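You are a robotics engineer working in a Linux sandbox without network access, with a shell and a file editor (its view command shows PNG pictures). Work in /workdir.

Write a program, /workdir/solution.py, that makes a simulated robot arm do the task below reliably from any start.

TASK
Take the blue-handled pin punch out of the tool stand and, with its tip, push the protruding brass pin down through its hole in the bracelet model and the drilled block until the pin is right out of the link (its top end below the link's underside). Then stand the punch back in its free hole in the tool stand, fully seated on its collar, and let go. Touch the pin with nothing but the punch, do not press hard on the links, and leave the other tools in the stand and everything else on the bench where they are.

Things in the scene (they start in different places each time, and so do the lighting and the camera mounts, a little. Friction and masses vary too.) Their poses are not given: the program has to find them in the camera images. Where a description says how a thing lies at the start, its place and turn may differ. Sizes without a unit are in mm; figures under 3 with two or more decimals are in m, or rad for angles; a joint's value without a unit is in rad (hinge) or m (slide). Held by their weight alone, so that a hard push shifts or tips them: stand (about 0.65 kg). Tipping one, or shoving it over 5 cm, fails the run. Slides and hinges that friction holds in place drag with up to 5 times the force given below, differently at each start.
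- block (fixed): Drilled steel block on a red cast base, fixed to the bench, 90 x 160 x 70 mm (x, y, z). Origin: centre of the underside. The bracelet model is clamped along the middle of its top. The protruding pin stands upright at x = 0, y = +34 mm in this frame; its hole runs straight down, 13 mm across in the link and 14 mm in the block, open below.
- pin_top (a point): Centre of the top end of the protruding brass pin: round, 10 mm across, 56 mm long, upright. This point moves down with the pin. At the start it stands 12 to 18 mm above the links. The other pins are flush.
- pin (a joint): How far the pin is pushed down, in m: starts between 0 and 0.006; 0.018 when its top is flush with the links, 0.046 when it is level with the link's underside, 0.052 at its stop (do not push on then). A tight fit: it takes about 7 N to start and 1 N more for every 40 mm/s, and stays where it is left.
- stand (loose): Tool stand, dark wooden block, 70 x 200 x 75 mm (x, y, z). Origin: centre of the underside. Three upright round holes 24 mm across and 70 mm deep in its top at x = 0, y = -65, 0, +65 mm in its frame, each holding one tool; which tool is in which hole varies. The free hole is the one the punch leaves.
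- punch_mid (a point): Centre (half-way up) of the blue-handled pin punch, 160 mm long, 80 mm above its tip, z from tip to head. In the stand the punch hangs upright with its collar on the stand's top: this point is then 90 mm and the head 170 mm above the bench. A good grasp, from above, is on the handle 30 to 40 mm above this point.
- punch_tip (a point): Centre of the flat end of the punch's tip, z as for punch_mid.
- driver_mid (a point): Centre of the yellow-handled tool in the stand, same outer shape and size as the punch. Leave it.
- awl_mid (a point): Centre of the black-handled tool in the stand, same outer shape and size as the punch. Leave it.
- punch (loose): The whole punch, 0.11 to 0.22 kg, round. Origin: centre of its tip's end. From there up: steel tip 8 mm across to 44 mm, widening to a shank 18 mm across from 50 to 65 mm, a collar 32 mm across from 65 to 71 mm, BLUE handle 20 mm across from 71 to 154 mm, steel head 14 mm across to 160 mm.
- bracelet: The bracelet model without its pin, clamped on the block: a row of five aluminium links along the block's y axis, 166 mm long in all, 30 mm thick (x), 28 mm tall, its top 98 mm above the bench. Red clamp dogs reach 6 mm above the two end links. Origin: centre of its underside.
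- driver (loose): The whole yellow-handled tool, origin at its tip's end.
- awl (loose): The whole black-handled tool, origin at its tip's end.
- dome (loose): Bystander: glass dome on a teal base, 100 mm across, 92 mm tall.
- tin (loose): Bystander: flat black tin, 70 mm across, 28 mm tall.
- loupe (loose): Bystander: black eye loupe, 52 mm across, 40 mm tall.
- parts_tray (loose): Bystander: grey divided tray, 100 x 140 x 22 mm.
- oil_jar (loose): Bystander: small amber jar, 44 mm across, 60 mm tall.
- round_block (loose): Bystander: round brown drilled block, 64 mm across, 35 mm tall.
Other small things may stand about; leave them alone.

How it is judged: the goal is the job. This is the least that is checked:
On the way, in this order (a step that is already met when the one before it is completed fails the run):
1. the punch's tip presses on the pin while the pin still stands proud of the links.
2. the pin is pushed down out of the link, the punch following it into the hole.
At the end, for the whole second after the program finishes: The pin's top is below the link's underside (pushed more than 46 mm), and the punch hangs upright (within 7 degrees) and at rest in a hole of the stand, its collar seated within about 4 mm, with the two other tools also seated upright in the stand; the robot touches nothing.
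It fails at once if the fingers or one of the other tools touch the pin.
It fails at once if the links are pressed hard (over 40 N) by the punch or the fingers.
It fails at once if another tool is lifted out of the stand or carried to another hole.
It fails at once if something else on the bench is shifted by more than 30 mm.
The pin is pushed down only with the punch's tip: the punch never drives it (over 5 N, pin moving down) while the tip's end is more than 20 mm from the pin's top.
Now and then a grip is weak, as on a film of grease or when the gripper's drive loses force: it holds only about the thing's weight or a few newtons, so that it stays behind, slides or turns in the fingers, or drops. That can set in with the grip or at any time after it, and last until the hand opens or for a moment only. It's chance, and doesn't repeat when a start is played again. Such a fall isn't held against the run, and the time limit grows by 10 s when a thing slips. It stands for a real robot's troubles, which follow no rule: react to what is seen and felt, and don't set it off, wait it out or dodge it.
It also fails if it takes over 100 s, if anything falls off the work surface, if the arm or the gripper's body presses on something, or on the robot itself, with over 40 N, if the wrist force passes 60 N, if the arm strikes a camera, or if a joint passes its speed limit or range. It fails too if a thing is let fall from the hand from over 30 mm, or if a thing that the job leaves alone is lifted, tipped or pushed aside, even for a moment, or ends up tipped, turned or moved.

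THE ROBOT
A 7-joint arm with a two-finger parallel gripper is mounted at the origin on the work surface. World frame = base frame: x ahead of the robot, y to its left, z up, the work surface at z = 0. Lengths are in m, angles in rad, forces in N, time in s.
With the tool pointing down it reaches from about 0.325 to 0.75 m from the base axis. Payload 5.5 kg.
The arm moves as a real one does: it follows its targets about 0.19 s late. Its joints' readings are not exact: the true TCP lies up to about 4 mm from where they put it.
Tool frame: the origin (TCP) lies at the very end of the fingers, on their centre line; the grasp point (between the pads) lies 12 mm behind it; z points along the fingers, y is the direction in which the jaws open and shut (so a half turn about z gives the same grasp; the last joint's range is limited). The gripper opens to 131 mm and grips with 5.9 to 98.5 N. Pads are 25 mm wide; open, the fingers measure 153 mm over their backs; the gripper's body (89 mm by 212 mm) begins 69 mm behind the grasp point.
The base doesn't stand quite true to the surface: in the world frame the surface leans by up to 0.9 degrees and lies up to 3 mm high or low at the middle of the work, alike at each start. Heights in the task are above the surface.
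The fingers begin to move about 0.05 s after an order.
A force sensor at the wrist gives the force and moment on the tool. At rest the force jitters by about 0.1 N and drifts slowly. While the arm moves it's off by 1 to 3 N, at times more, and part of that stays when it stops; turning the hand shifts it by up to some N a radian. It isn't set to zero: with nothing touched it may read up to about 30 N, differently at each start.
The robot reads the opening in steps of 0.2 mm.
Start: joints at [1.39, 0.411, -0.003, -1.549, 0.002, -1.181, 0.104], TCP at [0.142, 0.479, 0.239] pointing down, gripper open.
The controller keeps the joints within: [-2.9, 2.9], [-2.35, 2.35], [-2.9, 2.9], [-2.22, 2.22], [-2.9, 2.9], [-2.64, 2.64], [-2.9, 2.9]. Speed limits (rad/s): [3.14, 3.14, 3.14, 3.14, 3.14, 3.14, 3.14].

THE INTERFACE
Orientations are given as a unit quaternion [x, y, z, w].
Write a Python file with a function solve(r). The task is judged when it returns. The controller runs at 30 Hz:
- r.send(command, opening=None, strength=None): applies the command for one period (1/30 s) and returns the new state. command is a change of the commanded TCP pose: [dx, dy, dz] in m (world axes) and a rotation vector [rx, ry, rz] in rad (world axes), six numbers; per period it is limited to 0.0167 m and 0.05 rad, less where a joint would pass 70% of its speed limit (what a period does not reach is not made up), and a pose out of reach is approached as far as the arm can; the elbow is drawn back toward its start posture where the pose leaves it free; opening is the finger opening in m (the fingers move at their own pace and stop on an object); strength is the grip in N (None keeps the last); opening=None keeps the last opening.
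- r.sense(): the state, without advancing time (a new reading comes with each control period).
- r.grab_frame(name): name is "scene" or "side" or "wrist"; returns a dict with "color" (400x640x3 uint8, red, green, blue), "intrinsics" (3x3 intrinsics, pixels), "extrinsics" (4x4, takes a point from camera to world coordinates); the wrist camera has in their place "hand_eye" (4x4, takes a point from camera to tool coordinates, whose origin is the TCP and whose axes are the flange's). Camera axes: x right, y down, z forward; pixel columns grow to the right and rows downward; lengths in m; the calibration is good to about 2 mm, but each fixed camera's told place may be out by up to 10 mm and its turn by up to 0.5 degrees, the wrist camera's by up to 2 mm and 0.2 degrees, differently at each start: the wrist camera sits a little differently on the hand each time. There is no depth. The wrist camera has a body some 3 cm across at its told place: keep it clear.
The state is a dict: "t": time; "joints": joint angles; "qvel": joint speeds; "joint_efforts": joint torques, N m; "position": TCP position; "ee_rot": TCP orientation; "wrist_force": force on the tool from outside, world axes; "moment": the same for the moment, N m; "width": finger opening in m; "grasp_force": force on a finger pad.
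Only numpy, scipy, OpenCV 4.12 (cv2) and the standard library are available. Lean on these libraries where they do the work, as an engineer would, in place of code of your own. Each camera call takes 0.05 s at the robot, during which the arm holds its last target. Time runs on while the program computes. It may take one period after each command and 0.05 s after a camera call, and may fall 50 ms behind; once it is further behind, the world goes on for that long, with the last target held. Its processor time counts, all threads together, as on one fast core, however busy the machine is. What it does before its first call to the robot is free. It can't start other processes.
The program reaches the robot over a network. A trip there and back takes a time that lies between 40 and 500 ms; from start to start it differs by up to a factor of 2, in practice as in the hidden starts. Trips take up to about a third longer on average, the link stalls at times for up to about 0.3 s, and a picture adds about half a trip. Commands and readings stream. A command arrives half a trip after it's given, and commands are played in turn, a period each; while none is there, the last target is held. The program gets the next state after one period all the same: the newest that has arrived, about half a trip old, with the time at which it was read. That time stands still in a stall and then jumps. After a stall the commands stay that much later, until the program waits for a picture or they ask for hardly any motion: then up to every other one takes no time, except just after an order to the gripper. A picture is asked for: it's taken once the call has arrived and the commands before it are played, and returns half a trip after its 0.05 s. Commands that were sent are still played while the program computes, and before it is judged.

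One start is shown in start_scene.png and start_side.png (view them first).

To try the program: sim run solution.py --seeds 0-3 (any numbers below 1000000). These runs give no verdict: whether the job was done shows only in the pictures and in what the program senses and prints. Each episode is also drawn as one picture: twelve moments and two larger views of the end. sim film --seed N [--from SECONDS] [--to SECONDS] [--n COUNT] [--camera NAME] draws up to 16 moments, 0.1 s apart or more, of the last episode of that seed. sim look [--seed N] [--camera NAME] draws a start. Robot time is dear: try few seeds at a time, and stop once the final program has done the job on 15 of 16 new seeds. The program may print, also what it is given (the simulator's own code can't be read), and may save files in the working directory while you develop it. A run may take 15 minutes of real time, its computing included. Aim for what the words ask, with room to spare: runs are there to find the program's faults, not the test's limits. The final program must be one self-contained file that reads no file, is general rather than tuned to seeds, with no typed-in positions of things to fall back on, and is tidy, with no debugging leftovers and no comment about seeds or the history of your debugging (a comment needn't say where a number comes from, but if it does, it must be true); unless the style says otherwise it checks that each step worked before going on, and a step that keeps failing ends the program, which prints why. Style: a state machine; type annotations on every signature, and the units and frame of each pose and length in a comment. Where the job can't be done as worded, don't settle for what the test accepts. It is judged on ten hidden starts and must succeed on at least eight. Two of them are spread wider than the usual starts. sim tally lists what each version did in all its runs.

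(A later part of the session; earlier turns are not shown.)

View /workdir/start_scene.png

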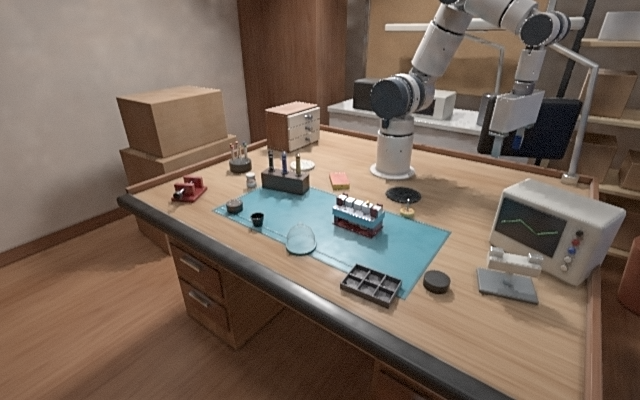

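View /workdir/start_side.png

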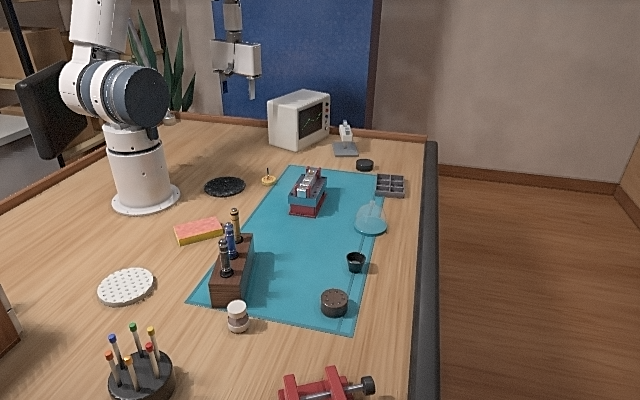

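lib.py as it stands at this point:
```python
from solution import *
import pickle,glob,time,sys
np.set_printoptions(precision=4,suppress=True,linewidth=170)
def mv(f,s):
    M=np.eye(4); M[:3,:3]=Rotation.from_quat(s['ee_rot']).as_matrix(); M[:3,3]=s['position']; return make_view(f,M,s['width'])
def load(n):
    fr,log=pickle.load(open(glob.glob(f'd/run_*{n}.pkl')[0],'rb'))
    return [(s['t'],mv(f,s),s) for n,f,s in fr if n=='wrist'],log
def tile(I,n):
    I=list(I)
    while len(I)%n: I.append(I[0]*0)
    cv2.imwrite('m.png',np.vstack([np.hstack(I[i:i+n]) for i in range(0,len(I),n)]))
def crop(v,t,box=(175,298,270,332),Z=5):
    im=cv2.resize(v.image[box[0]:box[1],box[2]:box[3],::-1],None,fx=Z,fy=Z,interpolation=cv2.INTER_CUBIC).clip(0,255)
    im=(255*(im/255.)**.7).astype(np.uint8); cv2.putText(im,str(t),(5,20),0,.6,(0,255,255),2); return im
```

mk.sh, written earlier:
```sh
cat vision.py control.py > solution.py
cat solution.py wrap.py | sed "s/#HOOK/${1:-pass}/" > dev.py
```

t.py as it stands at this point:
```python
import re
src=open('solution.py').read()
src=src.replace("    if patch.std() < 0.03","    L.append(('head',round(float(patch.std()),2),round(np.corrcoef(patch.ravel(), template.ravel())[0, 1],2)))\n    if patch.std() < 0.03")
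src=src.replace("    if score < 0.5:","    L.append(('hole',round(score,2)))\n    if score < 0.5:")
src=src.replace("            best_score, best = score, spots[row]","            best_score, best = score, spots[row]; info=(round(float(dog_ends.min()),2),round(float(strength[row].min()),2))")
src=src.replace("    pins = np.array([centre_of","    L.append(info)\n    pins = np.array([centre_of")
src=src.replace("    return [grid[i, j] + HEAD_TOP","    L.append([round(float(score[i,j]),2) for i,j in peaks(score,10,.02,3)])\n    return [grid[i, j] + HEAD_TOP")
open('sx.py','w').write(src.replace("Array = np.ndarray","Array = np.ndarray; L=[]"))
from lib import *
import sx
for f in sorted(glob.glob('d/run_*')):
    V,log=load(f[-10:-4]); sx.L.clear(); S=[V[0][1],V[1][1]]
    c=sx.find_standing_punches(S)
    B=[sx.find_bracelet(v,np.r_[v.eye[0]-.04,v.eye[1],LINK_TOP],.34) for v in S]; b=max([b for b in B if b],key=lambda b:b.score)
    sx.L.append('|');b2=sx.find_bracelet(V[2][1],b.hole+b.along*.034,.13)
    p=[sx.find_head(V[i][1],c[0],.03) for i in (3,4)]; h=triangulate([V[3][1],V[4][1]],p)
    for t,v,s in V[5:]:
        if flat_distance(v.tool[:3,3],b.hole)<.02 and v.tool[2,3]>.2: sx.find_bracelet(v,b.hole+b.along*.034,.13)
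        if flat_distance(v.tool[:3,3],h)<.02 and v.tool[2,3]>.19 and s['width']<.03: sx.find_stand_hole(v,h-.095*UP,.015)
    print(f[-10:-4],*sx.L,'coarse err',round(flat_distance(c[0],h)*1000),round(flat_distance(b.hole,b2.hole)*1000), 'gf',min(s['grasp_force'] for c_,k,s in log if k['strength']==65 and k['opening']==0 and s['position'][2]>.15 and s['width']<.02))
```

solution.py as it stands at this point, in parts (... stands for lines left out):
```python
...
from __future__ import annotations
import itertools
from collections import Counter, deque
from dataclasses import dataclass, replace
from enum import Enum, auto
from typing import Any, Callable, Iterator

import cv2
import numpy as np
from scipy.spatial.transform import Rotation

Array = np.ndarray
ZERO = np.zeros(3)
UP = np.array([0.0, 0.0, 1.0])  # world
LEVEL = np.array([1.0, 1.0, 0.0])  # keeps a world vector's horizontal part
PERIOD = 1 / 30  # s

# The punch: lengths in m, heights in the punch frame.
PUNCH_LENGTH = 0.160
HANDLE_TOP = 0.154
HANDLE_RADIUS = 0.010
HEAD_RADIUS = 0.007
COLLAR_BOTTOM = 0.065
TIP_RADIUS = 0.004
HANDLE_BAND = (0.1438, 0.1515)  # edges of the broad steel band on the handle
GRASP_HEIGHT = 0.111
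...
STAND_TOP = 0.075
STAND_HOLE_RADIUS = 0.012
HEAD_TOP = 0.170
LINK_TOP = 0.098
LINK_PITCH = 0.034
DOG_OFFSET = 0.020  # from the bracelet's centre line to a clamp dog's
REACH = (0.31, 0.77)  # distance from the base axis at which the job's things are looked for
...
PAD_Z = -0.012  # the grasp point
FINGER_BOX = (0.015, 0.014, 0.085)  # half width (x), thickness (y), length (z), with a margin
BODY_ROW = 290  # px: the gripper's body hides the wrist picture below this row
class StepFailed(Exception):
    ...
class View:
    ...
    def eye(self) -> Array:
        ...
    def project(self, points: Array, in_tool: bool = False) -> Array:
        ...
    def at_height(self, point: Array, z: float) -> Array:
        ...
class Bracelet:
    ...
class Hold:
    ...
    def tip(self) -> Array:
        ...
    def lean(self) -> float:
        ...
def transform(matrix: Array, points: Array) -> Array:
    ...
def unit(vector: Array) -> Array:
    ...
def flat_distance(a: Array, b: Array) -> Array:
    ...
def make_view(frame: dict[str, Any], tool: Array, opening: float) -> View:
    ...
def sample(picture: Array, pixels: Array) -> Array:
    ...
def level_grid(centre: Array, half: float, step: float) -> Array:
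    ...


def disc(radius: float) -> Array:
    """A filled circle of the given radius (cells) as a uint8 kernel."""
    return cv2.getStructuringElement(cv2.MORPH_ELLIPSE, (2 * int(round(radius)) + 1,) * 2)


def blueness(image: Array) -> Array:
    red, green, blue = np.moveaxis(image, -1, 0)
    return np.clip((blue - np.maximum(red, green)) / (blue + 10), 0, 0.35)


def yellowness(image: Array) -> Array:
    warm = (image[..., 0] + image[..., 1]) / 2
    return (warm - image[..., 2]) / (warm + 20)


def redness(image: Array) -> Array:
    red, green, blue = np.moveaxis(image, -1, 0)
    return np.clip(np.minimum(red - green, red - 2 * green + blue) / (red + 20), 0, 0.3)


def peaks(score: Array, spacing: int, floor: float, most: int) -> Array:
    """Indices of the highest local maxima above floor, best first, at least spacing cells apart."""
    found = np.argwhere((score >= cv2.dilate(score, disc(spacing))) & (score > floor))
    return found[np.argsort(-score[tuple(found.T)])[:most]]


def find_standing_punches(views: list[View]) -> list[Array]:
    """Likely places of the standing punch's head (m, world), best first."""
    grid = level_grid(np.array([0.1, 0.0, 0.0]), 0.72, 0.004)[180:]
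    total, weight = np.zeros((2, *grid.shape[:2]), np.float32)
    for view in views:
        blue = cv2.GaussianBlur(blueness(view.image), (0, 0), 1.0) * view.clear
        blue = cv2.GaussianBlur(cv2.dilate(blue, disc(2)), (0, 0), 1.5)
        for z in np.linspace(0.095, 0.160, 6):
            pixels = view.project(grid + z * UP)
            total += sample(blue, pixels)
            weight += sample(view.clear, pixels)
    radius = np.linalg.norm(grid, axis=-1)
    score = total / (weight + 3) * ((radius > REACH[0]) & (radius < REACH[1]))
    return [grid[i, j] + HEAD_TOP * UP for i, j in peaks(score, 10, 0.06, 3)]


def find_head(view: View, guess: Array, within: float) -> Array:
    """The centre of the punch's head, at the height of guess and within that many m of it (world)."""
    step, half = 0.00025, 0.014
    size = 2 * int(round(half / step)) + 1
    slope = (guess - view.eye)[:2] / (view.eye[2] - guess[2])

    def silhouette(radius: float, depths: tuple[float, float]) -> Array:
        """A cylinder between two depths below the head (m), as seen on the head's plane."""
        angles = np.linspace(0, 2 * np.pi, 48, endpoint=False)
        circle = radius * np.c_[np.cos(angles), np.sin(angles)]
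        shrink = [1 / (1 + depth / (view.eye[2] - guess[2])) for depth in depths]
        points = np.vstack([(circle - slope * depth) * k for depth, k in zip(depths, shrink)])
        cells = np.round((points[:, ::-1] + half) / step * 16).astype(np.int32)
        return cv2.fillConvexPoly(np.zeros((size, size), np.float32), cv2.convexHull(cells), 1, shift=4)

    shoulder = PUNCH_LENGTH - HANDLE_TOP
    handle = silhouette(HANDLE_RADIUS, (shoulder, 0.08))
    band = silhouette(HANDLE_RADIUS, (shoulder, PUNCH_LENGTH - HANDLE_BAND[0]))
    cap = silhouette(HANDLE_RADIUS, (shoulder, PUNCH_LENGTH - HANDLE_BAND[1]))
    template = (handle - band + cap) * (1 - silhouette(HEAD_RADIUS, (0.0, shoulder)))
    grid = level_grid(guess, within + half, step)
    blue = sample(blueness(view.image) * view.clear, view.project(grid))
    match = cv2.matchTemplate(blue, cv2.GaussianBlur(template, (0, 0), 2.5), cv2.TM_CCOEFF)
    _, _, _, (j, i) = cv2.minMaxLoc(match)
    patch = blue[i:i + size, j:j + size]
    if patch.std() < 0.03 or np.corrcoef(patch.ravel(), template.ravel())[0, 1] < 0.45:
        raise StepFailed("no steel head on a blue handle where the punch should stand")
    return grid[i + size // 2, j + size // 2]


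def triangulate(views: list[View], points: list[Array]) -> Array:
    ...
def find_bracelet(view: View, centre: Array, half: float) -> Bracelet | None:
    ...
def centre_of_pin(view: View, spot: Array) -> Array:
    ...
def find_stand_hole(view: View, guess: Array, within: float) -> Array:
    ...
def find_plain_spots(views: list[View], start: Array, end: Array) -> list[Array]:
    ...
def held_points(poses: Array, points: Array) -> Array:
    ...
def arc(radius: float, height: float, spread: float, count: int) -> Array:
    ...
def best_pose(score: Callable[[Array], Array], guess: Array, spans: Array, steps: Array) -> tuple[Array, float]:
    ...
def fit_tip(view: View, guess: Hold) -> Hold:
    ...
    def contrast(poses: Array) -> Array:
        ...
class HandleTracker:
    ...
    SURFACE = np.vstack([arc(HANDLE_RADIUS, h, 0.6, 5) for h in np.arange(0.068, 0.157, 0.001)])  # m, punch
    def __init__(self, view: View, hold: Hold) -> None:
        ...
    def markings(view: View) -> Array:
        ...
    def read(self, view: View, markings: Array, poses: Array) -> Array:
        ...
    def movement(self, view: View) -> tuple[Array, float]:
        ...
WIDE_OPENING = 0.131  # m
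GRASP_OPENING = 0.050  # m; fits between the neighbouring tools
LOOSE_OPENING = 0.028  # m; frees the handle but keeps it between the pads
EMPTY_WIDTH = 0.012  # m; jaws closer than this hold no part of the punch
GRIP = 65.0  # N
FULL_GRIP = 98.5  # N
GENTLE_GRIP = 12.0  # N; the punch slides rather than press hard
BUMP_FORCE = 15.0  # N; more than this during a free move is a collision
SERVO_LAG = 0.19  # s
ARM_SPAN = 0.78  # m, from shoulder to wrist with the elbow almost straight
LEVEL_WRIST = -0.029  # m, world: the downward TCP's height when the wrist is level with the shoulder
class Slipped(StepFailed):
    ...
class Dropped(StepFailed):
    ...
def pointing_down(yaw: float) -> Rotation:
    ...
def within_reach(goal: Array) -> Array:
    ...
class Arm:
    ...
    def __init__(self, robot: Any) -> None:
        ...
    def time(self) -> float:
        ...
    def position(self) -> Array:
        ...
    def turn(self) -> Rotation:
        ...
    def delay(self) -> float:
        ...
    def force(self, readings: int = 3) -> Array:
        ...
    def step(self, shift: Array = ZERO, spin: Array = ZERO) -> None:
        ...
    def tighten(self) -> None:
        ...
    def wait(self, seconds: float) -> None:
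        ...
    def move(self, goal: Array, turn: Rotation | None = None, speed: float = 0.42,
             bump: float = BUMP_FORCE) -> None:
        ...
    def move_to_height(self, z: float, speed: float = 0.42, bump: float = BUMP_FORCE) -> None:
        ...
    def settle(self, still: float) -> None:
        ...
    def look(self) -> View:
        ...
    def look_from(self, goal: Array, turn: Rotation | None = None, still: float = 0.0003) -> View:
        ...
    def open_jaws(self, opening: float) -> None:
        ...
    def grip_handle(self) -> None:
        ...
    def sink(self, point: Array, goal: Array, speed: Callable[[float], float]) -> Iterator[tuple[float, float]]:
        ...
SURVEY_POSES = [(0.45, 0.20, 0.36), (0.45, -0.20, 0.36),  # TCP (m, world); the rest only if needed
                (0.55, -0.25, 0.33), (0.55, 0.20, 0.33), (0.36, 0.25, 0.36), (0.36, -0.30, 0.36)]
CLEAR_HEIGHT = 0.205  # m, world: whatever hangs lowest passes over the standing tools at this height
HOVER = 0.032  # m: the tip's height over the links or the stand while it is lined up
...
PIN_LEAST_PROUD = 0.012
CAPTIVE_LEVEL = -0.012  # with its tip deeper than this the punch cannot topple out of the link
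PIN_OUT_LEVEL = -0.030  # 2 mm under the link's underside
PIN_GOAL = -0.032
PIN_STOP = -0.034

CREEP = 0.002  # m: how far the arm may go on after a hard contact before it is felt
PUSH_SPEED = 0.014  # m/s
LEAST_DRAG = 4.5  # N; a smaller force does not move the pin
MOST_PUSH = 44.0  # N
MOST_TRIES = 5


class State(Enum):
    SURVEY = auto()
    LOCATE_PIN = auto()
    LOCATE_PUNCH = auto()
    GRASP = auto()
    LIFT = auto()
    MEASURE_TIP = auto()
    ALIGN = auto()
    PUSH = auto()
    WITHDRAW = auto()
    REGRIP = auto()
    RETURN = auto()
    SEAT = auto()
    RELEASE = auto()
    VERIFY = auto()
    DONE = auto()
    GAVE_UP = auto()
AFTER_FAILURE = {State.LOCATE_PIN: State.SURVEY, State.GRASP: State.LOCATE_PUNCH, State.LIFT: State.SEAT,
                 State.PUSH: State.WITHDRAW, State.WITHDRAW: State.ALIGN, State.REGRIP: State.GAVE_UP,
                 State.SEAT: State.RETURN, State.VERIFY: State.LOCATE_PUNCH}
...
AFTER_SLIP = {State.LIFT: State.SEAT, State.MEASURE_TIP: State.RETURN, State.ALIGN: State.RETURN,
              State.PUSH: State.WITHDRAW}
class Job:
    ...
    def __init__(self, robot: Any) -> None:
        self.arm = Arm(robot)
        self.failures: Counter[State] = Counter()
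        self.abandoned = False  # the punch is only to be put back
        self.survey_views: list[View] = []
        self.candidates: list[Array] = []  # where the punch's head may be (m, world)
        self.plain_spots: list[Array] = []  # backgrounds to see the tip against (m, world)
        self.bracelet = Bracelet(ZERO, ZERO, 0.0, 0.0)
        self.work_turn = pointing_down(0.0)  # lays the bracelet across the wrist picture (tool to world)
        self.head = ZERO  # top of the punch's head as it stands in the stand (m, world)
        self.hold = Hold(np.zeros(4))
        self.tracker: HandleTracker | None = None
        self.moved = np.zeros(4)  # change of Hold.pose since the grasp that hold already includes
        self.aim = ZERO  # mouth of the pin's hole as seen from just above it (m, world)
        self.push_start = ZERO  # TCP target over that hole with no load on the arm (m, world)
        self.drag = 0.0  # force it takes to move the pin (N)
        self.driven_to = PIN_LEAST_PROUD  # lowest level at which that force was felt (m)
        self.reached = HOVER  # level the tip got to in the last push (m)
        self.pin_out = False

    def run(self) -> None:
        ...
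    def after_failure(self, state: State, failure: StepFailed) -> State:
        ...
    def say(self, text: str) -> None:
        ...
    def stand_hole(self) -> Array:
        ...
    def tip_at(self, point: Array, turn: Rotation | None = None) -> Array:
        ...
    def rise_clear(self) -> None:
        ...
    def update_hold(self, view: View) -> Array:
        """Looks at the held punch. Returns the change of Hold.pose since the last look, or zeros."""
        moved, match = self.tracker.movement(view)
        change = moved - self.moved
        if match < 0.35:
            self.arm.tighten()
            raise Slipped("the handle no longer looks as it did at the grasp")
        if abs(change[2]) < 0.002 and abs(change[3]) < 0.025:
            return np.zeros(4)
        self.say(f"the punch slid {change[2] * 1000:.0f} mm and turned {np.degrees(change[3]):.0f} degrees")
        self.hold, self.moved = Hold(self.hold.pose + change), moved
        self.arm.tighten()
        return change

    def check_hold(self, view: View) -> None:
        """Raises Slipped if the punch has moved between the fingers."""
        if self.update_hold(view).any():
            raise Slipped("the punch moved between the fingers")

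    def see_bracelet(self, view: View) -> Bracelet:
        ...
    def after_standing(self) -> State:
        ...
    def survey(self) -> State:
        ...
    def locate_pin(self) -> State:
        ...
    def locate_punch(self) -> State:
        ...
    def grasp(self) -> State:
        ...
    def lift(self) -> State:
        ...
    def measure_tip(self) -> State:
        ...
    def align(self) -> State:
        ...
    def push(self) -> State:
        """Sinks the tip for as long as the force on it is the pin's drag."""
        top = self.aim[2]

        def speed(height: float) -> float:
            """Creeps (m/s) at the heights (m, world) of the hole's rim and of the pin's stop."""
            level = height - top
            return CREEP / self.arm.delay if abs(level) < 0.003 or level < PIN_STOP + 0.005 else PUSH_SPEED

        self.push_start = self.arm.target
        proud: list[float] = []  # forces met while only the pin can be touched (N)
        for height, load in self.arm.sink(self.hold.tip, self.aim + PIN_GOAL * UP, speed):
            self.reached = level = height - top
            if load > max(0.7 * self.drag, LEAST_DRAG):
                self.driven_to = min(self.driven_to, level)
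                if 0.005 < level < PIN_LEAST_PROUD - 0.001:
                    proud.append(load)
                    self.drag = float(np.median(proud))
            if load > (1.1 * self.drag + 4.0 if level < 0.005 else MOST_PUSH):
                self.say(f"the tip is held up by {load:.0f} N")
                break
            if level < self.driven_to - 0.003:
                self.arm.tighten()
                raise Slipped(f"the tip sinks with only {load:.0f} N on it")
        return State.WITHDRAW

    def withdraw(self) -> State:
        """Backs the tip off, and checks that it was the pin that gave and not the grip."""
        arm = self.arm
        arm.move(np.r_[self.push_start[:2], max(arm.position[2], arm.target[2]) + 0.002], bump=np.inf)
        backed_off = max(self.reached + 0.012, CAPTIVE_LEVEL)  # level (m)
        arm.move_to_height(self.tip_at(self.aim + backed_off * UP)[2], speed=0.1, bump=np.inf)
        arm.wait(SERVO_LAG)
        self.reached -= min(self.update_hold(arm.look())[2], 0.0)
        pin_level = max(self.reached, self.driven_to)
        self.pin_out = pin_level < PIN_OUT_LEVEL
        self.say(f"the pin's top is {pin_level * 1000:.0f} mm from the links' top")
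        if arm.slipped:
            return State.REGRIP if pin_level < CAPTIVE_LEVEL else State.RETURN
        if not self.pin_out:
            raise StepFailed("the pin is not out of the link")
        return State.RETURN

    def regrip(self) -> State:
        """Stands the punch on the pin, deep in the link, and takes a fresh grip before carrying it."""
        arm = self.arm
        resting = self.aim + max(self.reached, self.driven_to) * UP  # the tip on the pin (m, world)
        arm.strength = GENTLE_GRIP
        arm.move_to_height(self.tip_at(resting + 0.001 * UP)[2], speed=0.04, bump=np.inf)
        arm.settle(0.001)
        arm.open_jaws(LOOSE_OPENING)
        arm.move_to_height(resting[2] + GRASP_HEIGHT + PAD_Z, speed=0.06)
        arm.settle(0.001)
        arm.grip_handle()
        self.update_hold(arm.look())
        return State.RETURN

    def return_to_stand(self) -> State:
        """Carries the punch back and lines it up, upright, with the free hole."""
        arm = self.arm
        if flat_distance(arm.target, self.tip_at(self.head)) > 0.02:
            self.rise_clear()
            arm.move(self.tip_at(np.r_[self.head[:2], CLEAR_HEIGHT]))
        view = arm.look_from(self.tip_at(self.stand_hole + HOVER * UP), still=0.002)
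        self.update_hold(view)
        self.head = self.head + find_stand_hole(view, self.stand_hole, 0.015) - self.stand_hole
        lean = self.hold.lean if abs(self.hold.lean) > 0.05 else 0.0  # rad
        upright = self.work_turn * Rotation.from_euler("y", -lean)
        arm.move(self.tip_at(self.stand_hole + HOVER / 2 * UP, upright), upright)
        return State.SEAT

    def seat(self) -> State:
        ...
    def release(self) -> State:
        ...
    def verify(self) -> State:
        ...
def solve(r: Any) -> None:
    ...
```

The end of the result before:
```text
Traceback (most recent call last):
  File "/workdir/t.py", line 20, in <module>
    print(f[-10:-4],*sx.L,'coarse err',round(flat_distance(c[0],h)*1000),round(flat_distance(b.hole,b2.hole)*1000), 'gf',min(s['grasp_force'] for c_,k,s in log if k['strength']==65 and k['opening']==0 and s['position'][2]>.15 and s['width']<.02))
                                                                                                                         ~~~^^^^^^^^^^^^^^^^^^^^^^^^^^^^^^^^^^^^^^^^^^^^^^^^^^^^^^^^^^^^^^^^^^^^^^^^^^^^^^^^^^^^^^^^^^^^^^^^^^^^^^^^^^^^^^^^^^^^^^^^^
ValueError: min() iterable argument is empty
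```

```bash
cd /workdir; sed -i "s/'gf',min(s\['grasp_force'\] for \(.*\)<.02))/'gf',min([99]+[round(s['grasp_force'],1) for \1<.02]))/" t.py; python3 t.py
```

```text
027794 [0.18, 0.05, 0.05] (0.29, 0.19) | (0.29, 0.23) ('head', 0.07, np.float64(0.76)) ('head', 0.06, np.float64(0.71)) ('hole', 0.8) coarse err 6 1 gf 99
029331 [0.17, 0.07, 0.05] (0.3, 0.21) | (0.3, 0.25) ('head', 0.08, np.float64(0.72)) ('head', 0.08, np.float64(0.8)) (0.3, 0.25) ('hole', 0.78) coarse err 5 1 gf 65.0
245902 [0.13, 0.05, 0.05] (0.3, 0.18) (0.3, 0.2) | (0.3, 0.24) ('head', 0.06, np.float64(0.69)) ('head', 0.07, np.float64(0.75)) (0.3, 0.22) (0.3, 0.23) ('hole', 0.75) coarse err 5 6 gf 65.0
252369 [0.19, 0.06, 0.06] (0.3, 0.19) | (0.3, 0.25) ('head', 0.08, np.float64(0.7)) ('head', 0.08, np.float64(0.77)) (0.3, 0.23) (0.3, 0.24) (0.3, 0.24) ('hole', 0.73) coarse err 4 2 gf 65.0
264877 [0.13, 0.07, 0.04] (0.3, 0.22) | (0.28, 0.25) ('head', 0.06, np.float64(0.72)) ('head', 0.08, np.float64(0.65)) (0.3, 0.24) (0.3, 0.25) ('hole', 0.78) coarse err 4 1 gf 65.0
271617 [0.14, 0.07, 0.05] (0.3, 0.19) | (0.3, 0.25) ('head', 0.09, np.float64(0.73)) ('head', 0.08, np.float64(0.7)) (0.3, 0.24) (0.3, 0.25) ('hole', 0.79) coarse err 5 3 gf 65.0
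423512 [0.2, 0.07, 0.04] (0.3, 0.19) | (0.28, 0.22) ('head', 0.08, np.float64(0.68)) ('head', 0.08, np.float64(0.71)) (0.3, 0.24) (0.3, 0.24) ('hole', 0.71) coarse err 2 1 gf 64.8
424856 [0.2, 0.05, 0.05] (0.3, 0.2) | (0.3, 0.25) ('head', 0.08, np.float64(0.68)) ('head', 0.08, np.float64(0.78)) (0.3, 0.24) (0.3, 0.25) ('hole', 0.78) coarse err 1 1 gf 65.0
426008 [0.15, 0.08, 0.05] (0.3, 0.21) | (0.3, 0.26) ('head', 0.08, np.float64(0.73)) ('head', 0.08, np.float64(0.7)) (0.3, 0.26) (0.3, 0.26) ('hole', 0.74) coarse err 5 2 gf 65.0
433553 [0.08, 0.05, 0.04] (0.27, 0.16) | (0.28, 0.2) ('head', 0.05, np.float64(0.71)) ('head', 0.05, np.float64(0.68)) (0.29, 0.2) (0.3, 0.2) ('hole', 0.85) coarse err 7 2 gf 65.0
482936 [0.2, 0.06, 0.05] (0.3, 0.2) | (0.3, 0.25) ('head', 0.09, np.float64(0.79)) ('head', 0.08, np.float64(0.73)) (0.3, 0.24) (0.3, 0.25) ('hole', 0.72) coarse err 5 1 gf 65.0
487806 [0.2, 0.07, 0.05] (0.3, 0.2) | (0.3, 0.25) ('head', 0.08, np.float64(0.71)) ('head', 0.08, np.float64(0.74)) (0.3, 0.23) (0.3, 0.24) ('hole', 0.75) coarse err 7 2 gf 65.0
496419 [0.19, 0.05, 0.04] (0.25, 0.2) | (0.3, 0.24) ('head', 0.08, np.float64(0.77)) ('head', 0.07, np.float64(0.71)) (0.29, 0.23) (0.3, 0.23) ('hole', 0.79) coarse err 6 3 gf 65.0
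531298 [0.16, 0.06, 0.05] (0.27, 0.17) | (0.27, 0.23) ('head', 0.06, np.float64(0.68)) ('head', 0.05, np.float64(0.58)) (0.3, 0.23) (0.3, 0.23) ('hole', 0.85) (0.3, 0.22) (0.3, 0.23) ('hole', 0.71) coarse err 6 2 gf 59.6
```

```bash
cd /workdir; cat > t.py <<'E'
from lib import *
import sx
I=[]
for n in ('433553','531298','426008'):
    V,log=load(n)
    for i in (0,1,4):
        v=V[i][1]; a=v.image[:290,:,::-1].astype(np.uint8); b=cv2.cvtColor((blueness(v.image)[:290]*v.clear[:290]*700).astype(np.uint8),cv2.COLOR_GRAY2BGR)
        I.append(np.vstack([a,b]))
tile(I,3)
for f in sorted(glob.glob('d/run_*')):
    V,log=load(f[-10:-4]); c=find_standing_punches([V[0][1],V[1][1]])[0]; sx.L.clear()
    for i in (3,4):
        for a in np.arange(0,6.28,.7):
            try: sx.find_head(V[i][1],c+.065*np.array([np.cos(a),np.sin(a),0]),.03); print('FP',f,a)
            except sx.StepFailed: pass
    print(f[-10:-4],max(l[1] for l in sx.L),np.nanmax([l[2] for l in sx.L]),end=' | ')
E
python3 t.py 2>&1 | grep -v -i "warn\|c /="
```

View /workdir/m.png

```text
027794 0.08 0.5 | 029331 0.11 0.68 | 245902 0.08 0.51 | 252369 0.09 0.49 | 264877 0.09 0.48 | 271617 0.1 0.51 | 423512 0.1 0.48 | 424856 0.1 0.56 | 426008 0.12 0.49 | 433553 0.05 0.49 | 482936 0.12 0.5 | 487806 0.08 0.49 | 496419 0.11 0.5 | 531298 0.08 0.4 |
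```

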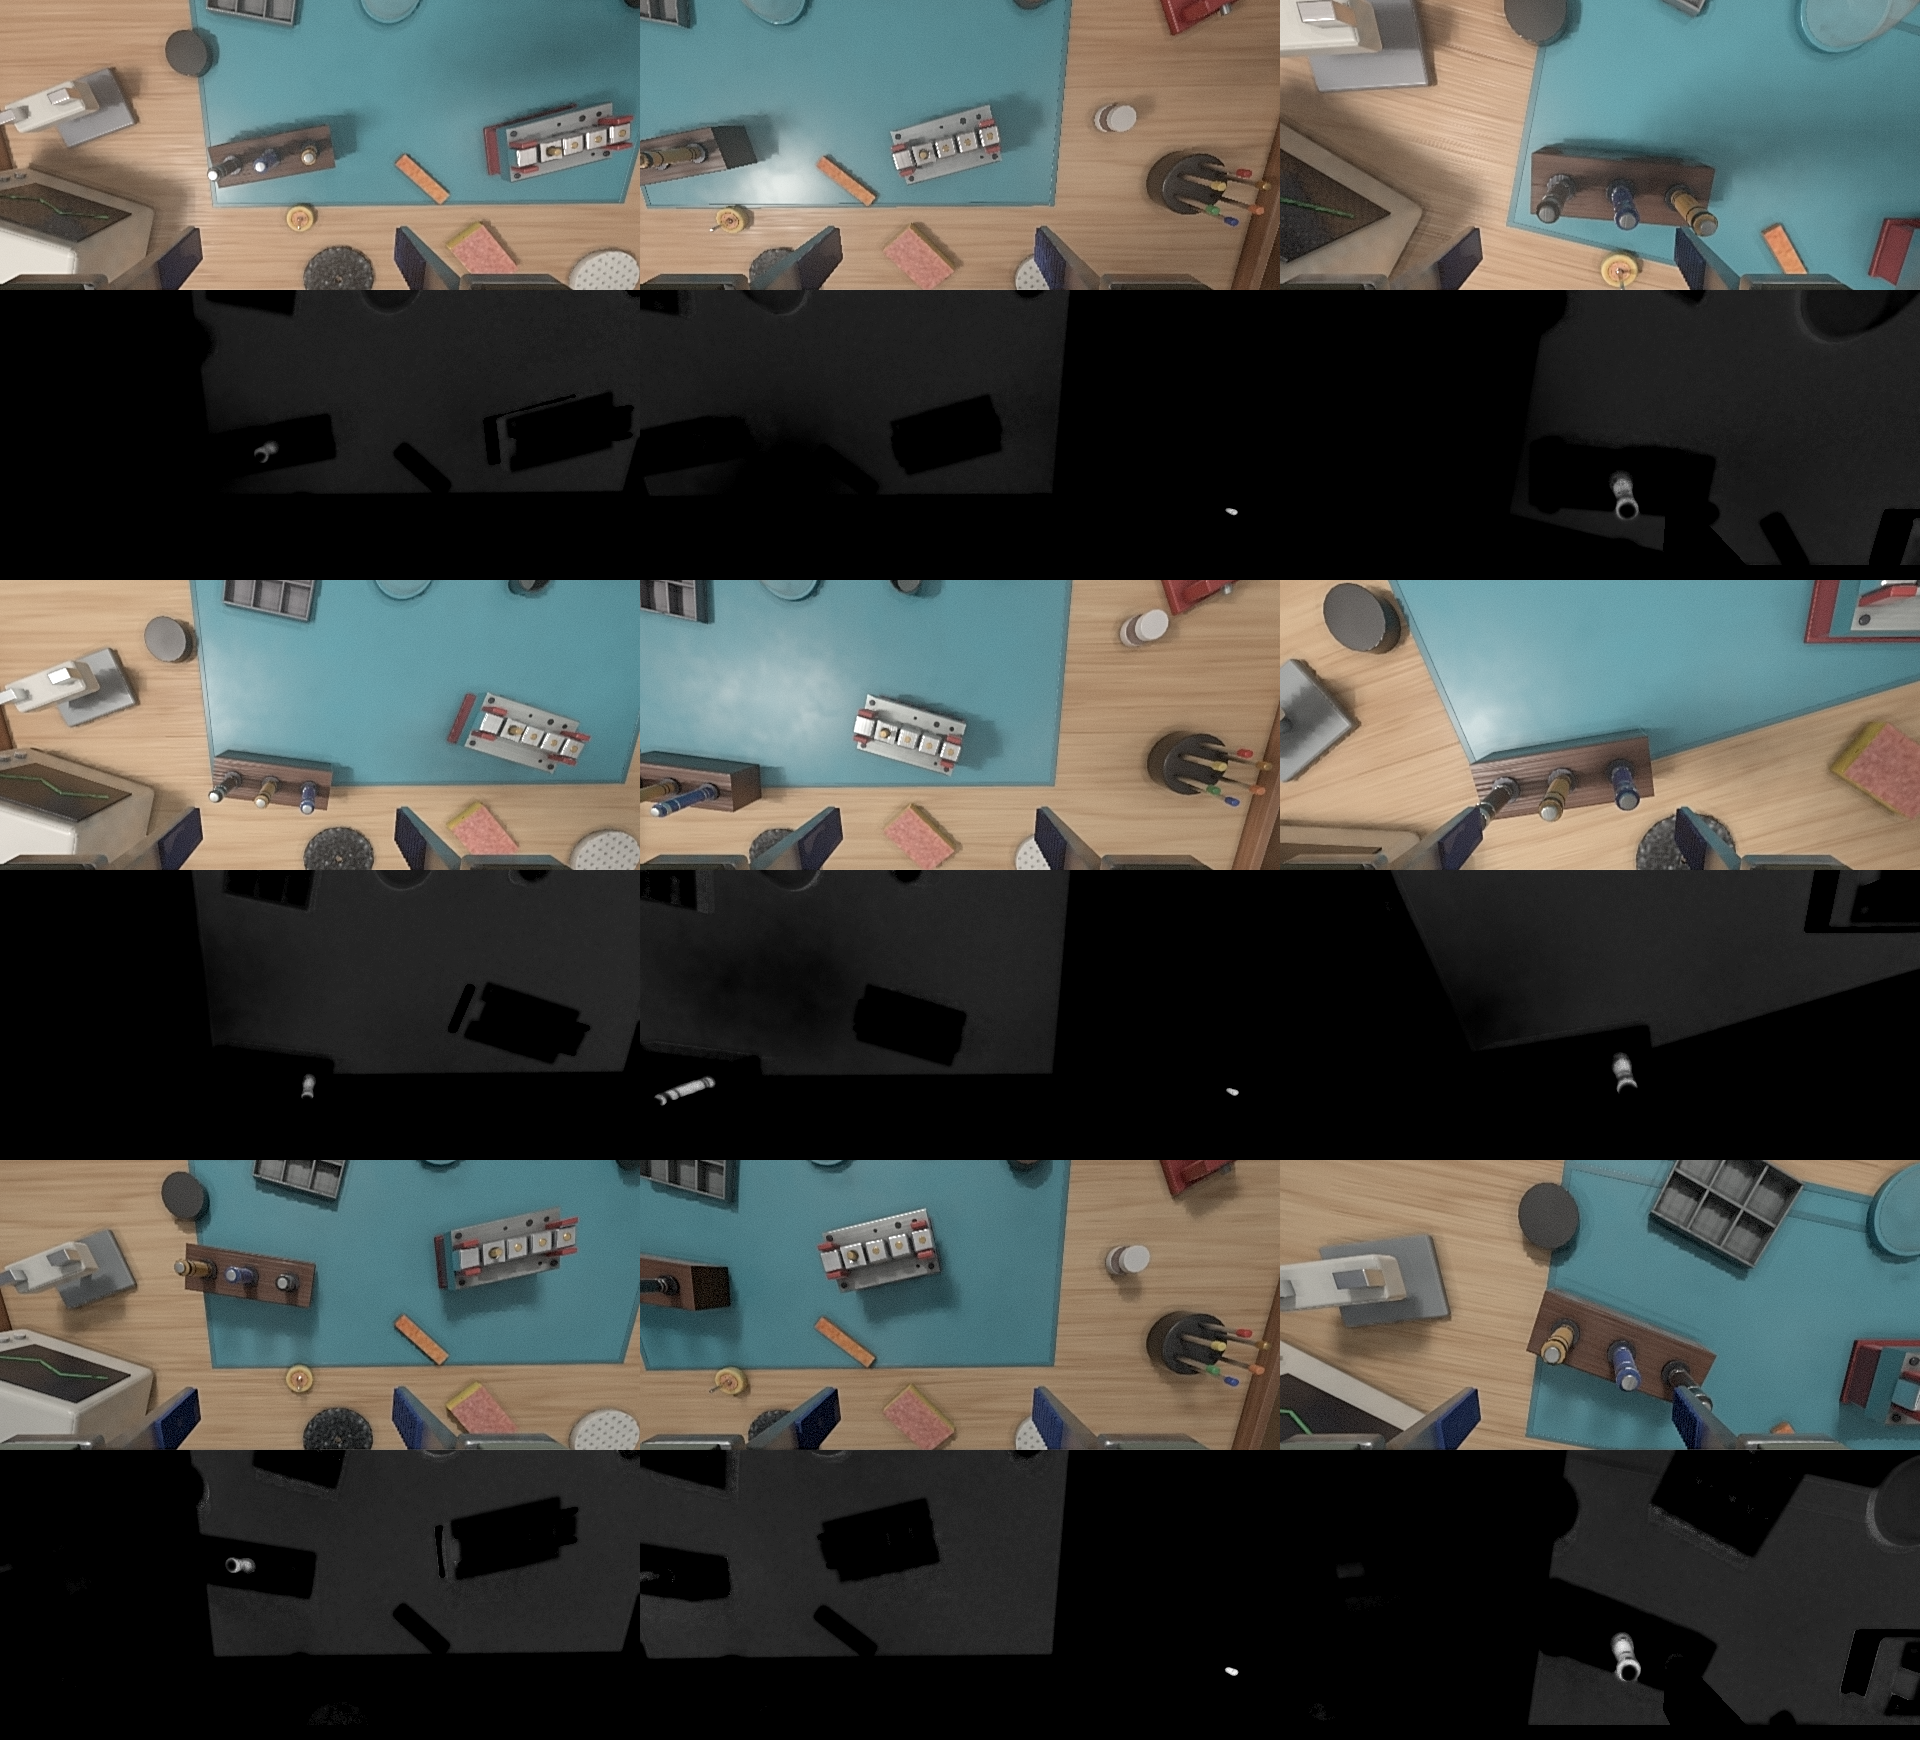

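```bash
cd /workdir; cp solution.py old.py; python3 - <<'E'
s=open('vision.py').read()
s=s.replace('''def blueness(image: Array) -> Array:
    red, green, blue = np.moveaxis(image, -1, 0)
    return np.clip((blue - np.maximum(red, green)) / (blue + 10), 0, 0.35)


def yellowness(image: Array) -> Array:
''','''def blueness(image: Array) -> Array:
    """High on the punch's handle, nil on the teal mat."""
    red, green, blue = np.moveaxis(image, -1, 0)
    return np.clip((blue - np.maximum(red, green + 0.2 * (green - red))) / (blue + 10), 0, 0.35)


def yellowness(image: Array) -> Array:
    """High on brass, nil on aluminium."""
''').replace('''def redness(image: Array) -> Array:
''','''def redness(image: Array) -> Array:
    """High on the clamp dogs, nil on wood and brass."""
''').replace("peaks(score, 10, 0.06, 3)","peaks(score, 10, 0.035, 3)").replace("patch.std() < 0.03 ","patch.std() < 0.025 ").replace("[0, 1] < 0.45","[0, 1] < 0.4")
open('vision.py','w').write(s)
E
sh mk.sh; cat > t.py <<'E'
src=open('solution.py').read()
src=src.replace("    if patch.std() <","    L.append((round(float(patch.std()),3),round(float(np.corrcoef(patch.ravel(), template.ravel())[0, 1]),2)))\n    if patch.std() <")
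src=src.replace("    return [grid[i, j] + HEAD_TOP","    L.append([round(float(score[i,j]),2) for i,j in peaks(score,10,.002,3)])\n    return [grid[i, j] + HEAD_TOP")
open('sx.py','w').write(src.replace("Array = np.ndarray","Array = np.ndarray; L=[]"))
from lib import *
import sx,old,warnings; warnings.simplefilter('ignore')
for f in sorted(glob.glob('d/run_*')):
    V,log=load(f[-10:-4]); sx.L.clear(); c=sx.find_standing_punches([V[0][1],V[1][1]])[0]; W=[V[3][1],V[4][1]]
    h=[triangulate(W,[m.find_head(v,c,.03) for v in W]) for m in (sx,old)]
    print(f[-10:-4],*sx.L,((h[0]-h[1])*1000).round(1),end=' '); 
    for v in W:
        for a in np.arange(0,6.28,.7):
            try: p=sx.find_head(v,c+.065*np.array([np.cos(a),np.sin(a),0]),.03); print('FP',round(flat_distance(p,c)*1000),end=' ')
            except sx.StepFailed: pass
    G=[v for t,v,s in V if .015<s['width']<.025][:5]; tr=HandleTracker(G[0],Hold(np.array([0,0,.111,0])))
    print([tuple(np.r_[m[0][2:]*1000,m[1]].round(1).tolist()) for m in map(tr.movement,G[1:])])
E
python3 t.py
```

```text
027794 [0.16, 0.05, 0.03] (0.066, 0.77) (0.061, 0.73) [0. 0. 0.] [(0.4, 3.9, 0.9), (0.3, 3.6, 0.9), (0.3, 3.9, 0.9), (0.7, 0.0, 0.8)]
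029331 [0.17, 0.07, 0.01] (0.081, 0.75) (0.083, 0.81) [ 0.2 -0.   0.1] [(-0.3, -3.6, 0.9), (0.1, -1.8, 0.9), (-0.2, -3.6, 0.8), (-0.5, -16.8, 0.7)]
245902 [0.13, 0.05, 0.02] (0.065, 0.7) (0.074, 0.76) [0. 0. 0.] [(0.4, 3.9, 0.9), (0.3, 1.8, 0.8), (0.5, 5.4, 0.8), (0.5, 5.7, 0.8)]
252369 [0.18, 0.06, 0.06] (0.075, 0.71) (0.08, 0.78) [0.3 0.1 0.5] [(0.1, 0.0, 0.9), (0.1, 0.0, 0.8), (0.4, 5.7, 0.8), (0.4, 5.7, 0.8)]
264877 [0.13, 0.07, 0.02] (0.063, 0.71) (0.085, 0.65) [-0.2  0.  -0.1] [(0.3, -1.8, 0.8), (0.4, 0.0, 0.7), (1.3, 5.7, 0.6), (1.3, 5.7, 0.6)]
271617 [0.13, 0.07, 0.01] (0.091, 0.75) (0.086, 0.7) [ 0.2 -0.2  0.6] [(-0.5, 0.0, 1.0), (0.5, -3.9, 0.9), (0.6, -5.4, 0.9), (0.5, -7.5, 0.8)]
423512 [0.18, 0.06, 0.01] (0.081, 0.69) (0.08, 0.7) [0. 0. 0.] [(0.0, -3.6, 0.9), (-0.5, -11.1, 0.7), (-0.5, -11.1, 0.7), (-0.8, -3.6, 0.7)]
424856 [0.18, 0.04, 0.01] (0.079, 0.7) (0.091, 0.77) [ 0.1 -0.  -0. ] [(0.0, 0.0, 0.9), (0.0, -7.5, 0.7), (0.1, -3.6, 0.7), (-0.5, 1.8, 0.7)]
426008 [0.15, 0.07, 0.01] (0.083, 0.75) (0.086, 0.72) [0. 0. 0.] [(0.2, 1.8, 1.0), (0.5, 5.7, 0.9), (0.8, 9.3, 0.9), (0.7, 16.8, 0.9)]
433553 [0.07, 0.05, 0.01] (0.05, 0.73) (0.051, 0.72) [ 0.2 -0.   0.2] [(0.4, 5.7, 0.8), (-0.1, -1.8, 0.8), (0.2, 1.8, 0.8), (-0.3, 5.7, 0.7)]
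482936 [0.19, 0.06, 0.01] (0.088, 0.8) (0.084, 0.76) [0. 0. 0.] [(-0.1, 0.0, 1.0), (0.2, -1.8, 0.9), (0.0, 0.0, 0.9), (-0.1, 9.3, 0.9)]
487806 [0.19, 0.06, 0.01] (0.077, 0.73) (0.085, 0.75) [0.2 0.  0.7] [(0.4, 3.9, 0.9), (0.7, 5.7, 0.8), (0.7, 9.3, 0.8), (0.7, 16.8, 0.7)]
496419 [0.17, 0.05, 0.01] (0.085, 0.77) (0.075, 0.71) [0. 0. 0.] [(0.1, 0.0, 1.0), (0.3, 0.0, 0.9), (0.2, 0.0, 0.8), (0.1, 3.9, 0.8)]
531298 [0.14, 0.05, 0.01] (0.054, 0.69) (0.048, 0.59) [0. 0. 0.] [(0.1, 0.0, 0.9), (-0.2, -3.6, 0.9), (-0.2, -1.8, 0.9), (-7.3, 9.3, 0.8)]
```

```bash
cd /workdir; python3 - <<'E'
s=open('vision.py').read()
a=s.index('def find_standing_punches');b=s.index('def find_head')
s=s[:a]+'''def find_standing_punches(views: list[View]) -> list[Array]:
    """Places (m, world) of the head of anything blue along a standing handle's length, best first."""
    grid = level_grid(ZERO, REACH[1], 0.004)
    grid = grid[grid[:, 0, 0] > 0]
    scores = []
    for view in views:
        blue = cv2.GaussianBlur(blueness(view.image), (0, 0), 1.0) * view.clear
        blue = cv2.GaussianBlur(cv2.dilate(blue, disc(2)), (0, 0), 1.5)
        along = [sample(blue, view.project(grid + z * UP)) for z in np.linspace(0.090, 0.160, 6)]
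        scores.append(np.minimum(np.mean(along[:3], axis=0), np.mean(along[3:], axis=0)))
    radius = np.linalg.norm(grid, axis=-1)
    score = np.sum(scores, axis=0) * ((radius > REACH[0]) & (radius < REACH[1]))
    return [grid[i, j] + HEAD_TOP * UP for i, j in peaks(score, 10, 0.06, 3)]


'''+s[b:]
open('vision.py','w').write(s)
E
sh mk.sh; cat > t.py <<'E'
src=open('solution.py').read()
src=src.replace("    return [grid[i, j] + HEAD_TOP","    L.append([(round(float(score[i,j]),2),grid[i,j,:2].round(2).tolist()) for i,j in peaks(score,10,.002,3)])\n    return [grid[i, j] + HEAD_TOP")
open('sx.py','w').write(src.replace("Array = np.ndarray","Array = np.ndarray; L=[]"))
from lib import *
import sx
for f in sorted(glob.glob('d/run_*')):
    V,log=load(f[-10:-4]); sx.L.clear(); c=sx.find_standing_punches([V[0][1],V[1][1]])[0]; W=[V[3][1],V[4][1]]
    h=triangulate(W,[find_head(v,c,.03) for v in W])
    print(f[-10:-4],*sx.L,round(flat_distance(h,c)*1000))
E
python3 t.py
```

```text
027794 [(0.25, [0.59, 0.19]), (0.07, [0.38, -0.63]), (0.04, [0.56, -0.12])] 6
029331 [(0.25, [0.53, -0.32]), (0.09, [0.38, -0.64]), (0.02, [0.56, 0.07])] 5
245902 [(0.19, [0.52, -0.34]), (0.06, [0.38, -0.64]), (0.05, [0.54, -0.0])] 4
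252369 [(0.38, [0.47, -0.22]), (0.08, [0.38, -0.64]), (0.03, [0.47, 0.15])] 7
264877 [(0.19, [0.57, 0.25]), (0.09, [0.38, -0.63]), (0.03, [0.58, -0.17])] 4
271617 [(0.2, [0.47, 0.26]), (0.09, [0.38, -0.63]), (0.03, [0.52, -0.18])] 2
423512 [(0.43, [0.58, -0.18]), (0.08, [0.38, -0.63]), (0.03, [0.52, 0.03])] 2
424856 [(0.41, [0.49, -0.14]), (0.05, [0.38, -0.64]), (0.03, [0.51, 0.08])] 1
426008 [(0.21, [0.54, 0.29]), (0.09, [0.38, -0.64]), (0.03, [0.54, 0.01])] 5
433553 [(0.12, [0.48, 0.26]), (0.07, [0.38, -0.64]), (0.01, [0.53, -0.09])] 10
482936 [(0.44, [0.55, 0.14]), (0.07, [0.38, -0.64]), (0.03, [0.53, -0.02])] 5
487806 [(0.43, [0.57, -0.21]), (0.08, [0.38, -0.64]), (0.03, [0.59, 0.2])] 6
496419 [(0.4, [0.58, 0.15]), (0.07, [0.38, -0.64]), (0.02, [0.6, -0.13])] 6
531298 [(0.32, [0.39, 0.2]), (0.08, [0.38, -0.64]), (0.02, [0.51, -0.21])] 6
```

```bash
cd /workdir; cat >> wrap.py <<'E'
def _fake(rec,state,cond):
    J={}
    init=Job.__init__
    def ni(self,r): J['j']=self; init(self,r)
    Job.__init__=ni
    send=rec.send
    def ns(c,**k):
        st=dict(send(c,**k)); j=J['j']
        if 'done' not in J and j.arm.holding and cond(j): J['done']=1; st['grasp_force']=20.
        return st
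    rec.send=ns
E
sh mk.sh; sim run dev.py --seeds 15-16; sh mk.sh "_fake(rec,0,lambda j:j.reached<-0.018)"; sim run dev.py --seeds 17
```

```text
seed 15: ran (64.99 s, 0.19 s of it while the program computed)
  peaks (forces smoothed over 0.04 s; joint_speed as a share of its limit): {'wrist_N': 11.11, 'joint_speed': 0.29}
  printed:
      0.0 s  SURVEY
      6.0 s  LOCATE_PIN
     10.6 s  LOCATE_PUNCH
     18.5 s  GRASP
     22.2 s  LIFT
     23.4 s  MEASURE_TIP
     24.1 s  MEASURE_TIP failed: the grip has fallen to 36 N
     24.1 s  RETURN
     26.2 s  the punch slid 3 mm and turned -0 degrees
     26.5 s  SEAT
     29.1 s  RELEASE
     29.7 s  VERIFY
     32.1 s  GRASP
     35.7 s  LIFT
     36.8 s  MEASURE_TIP
     39.7 s  ALIGN
     44.6 s  PUSH
       DEV rim [ 0.4 -0.2] load 12.4
     51.4 s  WITHDRAW
     52.7 s  the pin's top is -32 mm from the links' top
     52.7 s  RETURN
     58.0 s  SEAT
     60.5 s  RELEASE
     61.1 s  VERIFY
     63.5 s  DONE
    DEV head [ 0.4909 -0.3404  0.178 ] hole [0.5025 0.0873 0.1012] along [-0.0785 -0.9969  0.    ] trip 0.3499999999999995
    d/run_1799223929952.pkl
seed 16: ran (46.83 s, 0.12 s of it while the program computed)
  peaks (forces smoothed over 0.04 s; joint_speed as a share of its limit): {'wrist_N': 10.94, 'joint_speed': 0.3}
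  printed:
      0.0 s  SURVEY
      5.6 s  LOCATE_PIN
      8.8 s  LOCATE_PUNCH
     15.3 s  GRASP
     18.7 s  LIFT
     19.7 s  MEASURE_TIP
     22.4 s  ALIGN
     27.4 s  PUSH
       DEV rim [ 0.3 -0.8] load 12.5
     33.9 s  WITHDRAW
     35.1 s  the pin's top is -32 mm from the links' top
     35.1 s  RETURN
     40.2 s  SEAT
     42.6 s  RELEASE
     43.1 s  VERIFY
     45.4 s  DONE
    DEV head [0.4429 0.3338 0.1711] hole [ 0.4237 -0.0565  0.1022] along [ 0.2232 -0.9748  0.    ] trip 0.2610666666666662
    d/run_1799223898217.pkl
seed 15 drawn, picture: /workdir/pics/film_18_15.png
seed 16 drawn, picture: /workdir/pics/film_18_16.png
2 run
seed 17: stopped at 110.01 s: out of time (110.01 s, 0.26 s of it while the program computed)
  peaks (forces smoothed over 0.04 s; joint_speed as a share of its limit): {'wrist_N': 16.74, 'joint_speed': 0.3}
  printed:
      0.0 s  SURVEY
      6.2 s  LOCATE_PIN
     10.3 s  LOCATE_PUNCH
     17.9 s  GRASP
     21.7 s  LIFT
     21.8 s  LIFT failed: the grip has fallen to 11 N
     21.8 s  SEAT
     22.4 s  RELEASE
     23.0 s  VERIFY
     25.4 s  GRASP
     29.1 s  LIFT
     30.4 s  MEASURE_TIP
     33.5 s  ALIGN
     38.5 s  PUSH
       DEV rim [ 0.4 -0. ] load 12.4
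     44.0 s  PUSH failed: the grip has fallen to 20 N
     44.0 s  WITHDRAW
     45.4 s  the pin's top is -19 mm from the links' top
     45.4 s  REGRIP
     49.4 s  the punch slid 8 mm and turned -0 degrees
     49.4 s  RETURN
     55.4 s  SEAT
     57.9 s  RELEASE
     58.5 s  VERIFY
     60.9 s  GRASP
     64.5 s  LIFT
     65.8 s  MEASURE_TIP
     68.8 s  ALIGN
     73.7 s  PUSH
       DEV rim [0. 0.] load 0.4
     79.5 s  PUSH failed: the tip sinks with only 0 N on it
     79.5 s  WITHDRAW
     80.8 s  the pin's top is -19 mm from the links' top
     80.8 s  REGRIP
     84.5 s  the punch slid 9 mm and turned -1 degrees
     84.5 s  RETURN
     90.2 s  the punch slid 2 mm and turned 2 degrees
     90.5 s  SEAT
     93.0 s  RELEASE
     93.7 s  VERIFY
     95.9 s  GRASP
     99.6 s  LIFT
    100.7 s  MEASURE_TIP
    103.8 s  ALIGN
    108.6 s  PUSH
       DEV rim [1.2 0.7] load 0.6
seed 17 drawn, picture: /workdir/pics/film_19_17.png
1 run
```

```bash
cd /workdir; python3 - <<'E'
s=open('control.py').read()
def between(a,b,new):
    global s
    i=s.index(a); j=s.index(b,i); s=s[:i]+new+s[j:]
def rep(a,b):
    global s
    assert a in s,a; s=s.replace(a,b)
rep('''        self.driven_to = PIN_LEAST_PROUD  # lowest level at which that force was felt (m)
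        self.reached = HOVER  # level the tip got to in the last push (m)
''','''        self.driven_to = PIN_LEAST_PROUD  # lowest level at which that force was felt (m)
        self.deepest = PIN_LEAST_PROUD  # the pin's top cannot be below this level (m)
        self.reached = HOVER  # level the tip got to in the last push (m)
''')
rep('''        self.hold, self.moved = Hold(self.hold.pose + change), moved
        self.arm.tighten()
''','''        self.hold, self.moved = Hold(self.hold.pose + change), moved
''')
rep('''        if self.update_hold(view).any():
            raise''','''        if self.update_hold(view).any():
            self.arm.tighten()
            raise''')
rep('''        self.update_hold(view)
        self.head =''','''        if self.update_hold(view).any():
            arm.tighten()
        self.head =''')
rep("MOST_PUSH = 44.0  # N\n","GUESSED_DRAG = 16.0  # N; stands in until the drag has been felt\nMOST_PUSH = 44.0  # N\n")
between('        self.push_start = self.arm.target','    def return_to_stand','''        self.push_start = self.arm.target
        proud: list[float] = []  # forces met while only the pin can be touched (N)
        for height, load in self.arm.sink(self.hold.tip, self.aim + PIN_GOAL * UP, speed):
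            self.reached = level = height - top
            above_links = level > 0.005
            if load > max(0.7 * self.drag, LEAST_DRAG):
                self.driven_to = min(self.driven_to, level)
                if above_links:
                    proud.append(load)
            if len(proud) > 5:
                self.drag = float(np.median(proud))
            if load > (MOST_PUSH if above_links else 1.1 * (self.drag or GUESSED_DRAG) + 4.0):
                self.say(f"the tip is held up by {load:.0f} N")
                break
            if level < min(self.driven_to, self.deepest) - 0.003:
                self.arm.tighten()
                raise Slipped(f"the tip sinks with only {load:.0f} N on it")
        return State.WITHDRAW

    def withdraw(self) -> State:
        """Backs the tip off, and checks that it was the pin that gave and not the grip."""
        arm = self.arm
        flush = self.tip_at(self.aim)[2]  # TCP height with the tip level with the links' top (m, world)
        arm.move(np.r_[self.push_start[:2], max(arm.position[2], arm.target[2]) + 0.002], bump=np.inf)
        arm.move_to_height(flush + max(self.reached + 0.012, CAPTIVE_LEVEL), speed=0.1, bump=np.inf)
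        arm.wait(SERVO_LAG)
        # The arm goes on sinking for a moment after a push is broken off.
        self.reached = min(self.reached, min(place[2] for _, place, _ in arm.trail) - flush)
        self.deepest = min(self.deepest, self.reached)
        change = self.update_hold(arm.look())
        if change.any():
            arm.tighten()
            self.reached -= min(change[2], 0.0)
        pin_level = max(self.reached, self.driven_to) if arm.slipped else self.reached
        self.pin_out = pin_level < PIN_OUT_LEVEL
        self.say(f"the pin is down to {pin_level * 1000:.0f} mm from the links' top")
        if arm.slipped:
            return State.REGRIP if pin_level < CAPTIVE_LEVEL else State.RETURN
        if not self.pin_out:
            raise StepFailed("the pin is not out of the link")
        return State.RETURN

    def regrip(self) -> State:
        """Stands the punch on the pin, deep in the link, and takes a fresh grip there."""
        arm = self.arm
        resting = self.aim + self.reached * UP  # the tip on the pin (m, world)
        arm.strength = GENTLE_GRIP
        arm.move_to_height(self.tip_at(resting + 0.001 * UP)[2], speed=0.04, bump=np.inf)
        arm.settle(0.001)
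        arm.open_jaws(LOOSE_OPENING)
        arm.move_to_height(resting[2] + GRASP_HEIGHT + PAD_Z, speed=0.06)
        arm.settle(0.001)
        arm.grip_handle()
        self.update_hold(arm.look_from(arm.target + 0.005 * UP, still=0.001))
        return State.RETURN if self.pin_out else State.PUSH

''')
open('control.py','w').write(s)
E
sh mk.sh "_fake(rec,0,lambda j:j.reached<-0.015)"; sim run dev.py --seeds 17;  sh mk.sh "_fake(rec,0,lambda j:j.reached<0.008)"; sim run dev.py --seeds 18
```

```text
seed 17: ran (65.88 s, 0.15 s of it while the program computed)
  peaks (forces smoothed over 0.04 s; joint_speed as a share of its limit): {'wrist_N': 10.91, 'joint_speed': 0.3}
  printed:
      0.0 s  SURVEY
      5.9 s  LOCATE_PIN
     10.0 s  LOCATE_PUNCH
     17.6 s  GRASP
     21.4 s  LIFT
     22.6 s  MEASURE_TIP
     25.7 s  ALIGN
     30.5 s  PUSH
       DEV rim [ 0.3 -0. ] load 12.2
     35.8 s  PUSH failed: the grip has fallen to 20 N
     35.8 s  WITHDRAW
     37.1 s  the pin is down to -15 mm from the links' top
     37.1 s  REGRIP
     42.5 s  the punch slid 0 mm and turned 2 degrees
     42.5 s  PUSH
       DEV rim [2.9 0.2] load -0.1
     42.6 s  PUSH failed: the grip has fallen to 36 N
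     42.6 s  WITHDRAW
     43.9 s  the punch slid 3 mm and turned -1 degrees
     43.9 s  the pin is down to -15 mm from the links' top
     43.9 s  REGRIP
     49.4 s  the punch slid -2 mm and turned 1 degrees
     49.4 s  PUSH
       DEV rim [ 2.1 -0.1] load 12.5
     51.7 s  WITHDRAW
     53.1 s  the pin is down to -32 mm from the links' top
     53.1 s  RETURN
     59.0 s  SEAT
     61.6 s  RELEASE
     62.2 s  VERIFY
     64.3 s  DONE
    DEV head [ 0.476  -0.3333  0.1786] hole [0.4202 0.1856 0.0991] along [ 0.0767 -0.9971 -0.    ] trip 0.3611333333333329
    d/run_1799224293978.pkl
seed 17 drawn, picture: /workdir/pics/film_20_17.png
1 run
seed 18: ran (67.41 s, 0.2 s of it while the program computed)
  peaks (forces smoothed over 0.04 s; joint_speed as a share of its limit): {'wrist_N': 10.14, 'joint_speed': 0.3}
  printed:
      0.0 s  SURVEY
      6.1 s  LOCATE_PIN
      9.2 s  LOCATE_PUNCH
     15.3 s  GRASP
     18.7 s  LIFT
     19.7 s  MEASURE_TIP
     22.3 s  ALIGN
     25.9 s  PUSH
       DEV rim [ 0.2 -1.8] load 11.4
     28.4 s  PUSH failed: the grip has fallen to 20 N
     28.4 s  WITHDRAW
     29.5 s  the pin is down to 8 mm from the links' top
     29.5 s  RETURN
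     33.8 s  SEAT
     36.2 s  RELEASE
     36.7 s  VERIFY
     38.8 s  GRASP
     42.0 s  LIFT
     43.0 s  MEASURE_TIP
     45.5 s  ALIGN
     49.1 s  PUSH
       DEV rim [0.5 0.1] load 11.9
     55.6 s  WITHDRAW
     56.8 s  the pin is down to -32 mm from the links' top
     56.8 s  RETURN
     61.0 s  SEAT
     63.4 s  RELEASE
     63.9 s  VERIFY
     65.9 s  DONE
    DEV head [0.5986 0.1871 0.1726] hole [ 0.5643 -0.0962  0.1044] along [ 0.0548 -0.9985  0.    ] trip 0.23056666666666625
    d/run_1799224424773.pkl
seed 18 drawn, picture: /workdir/pics/film_21_18.png
1 run
```

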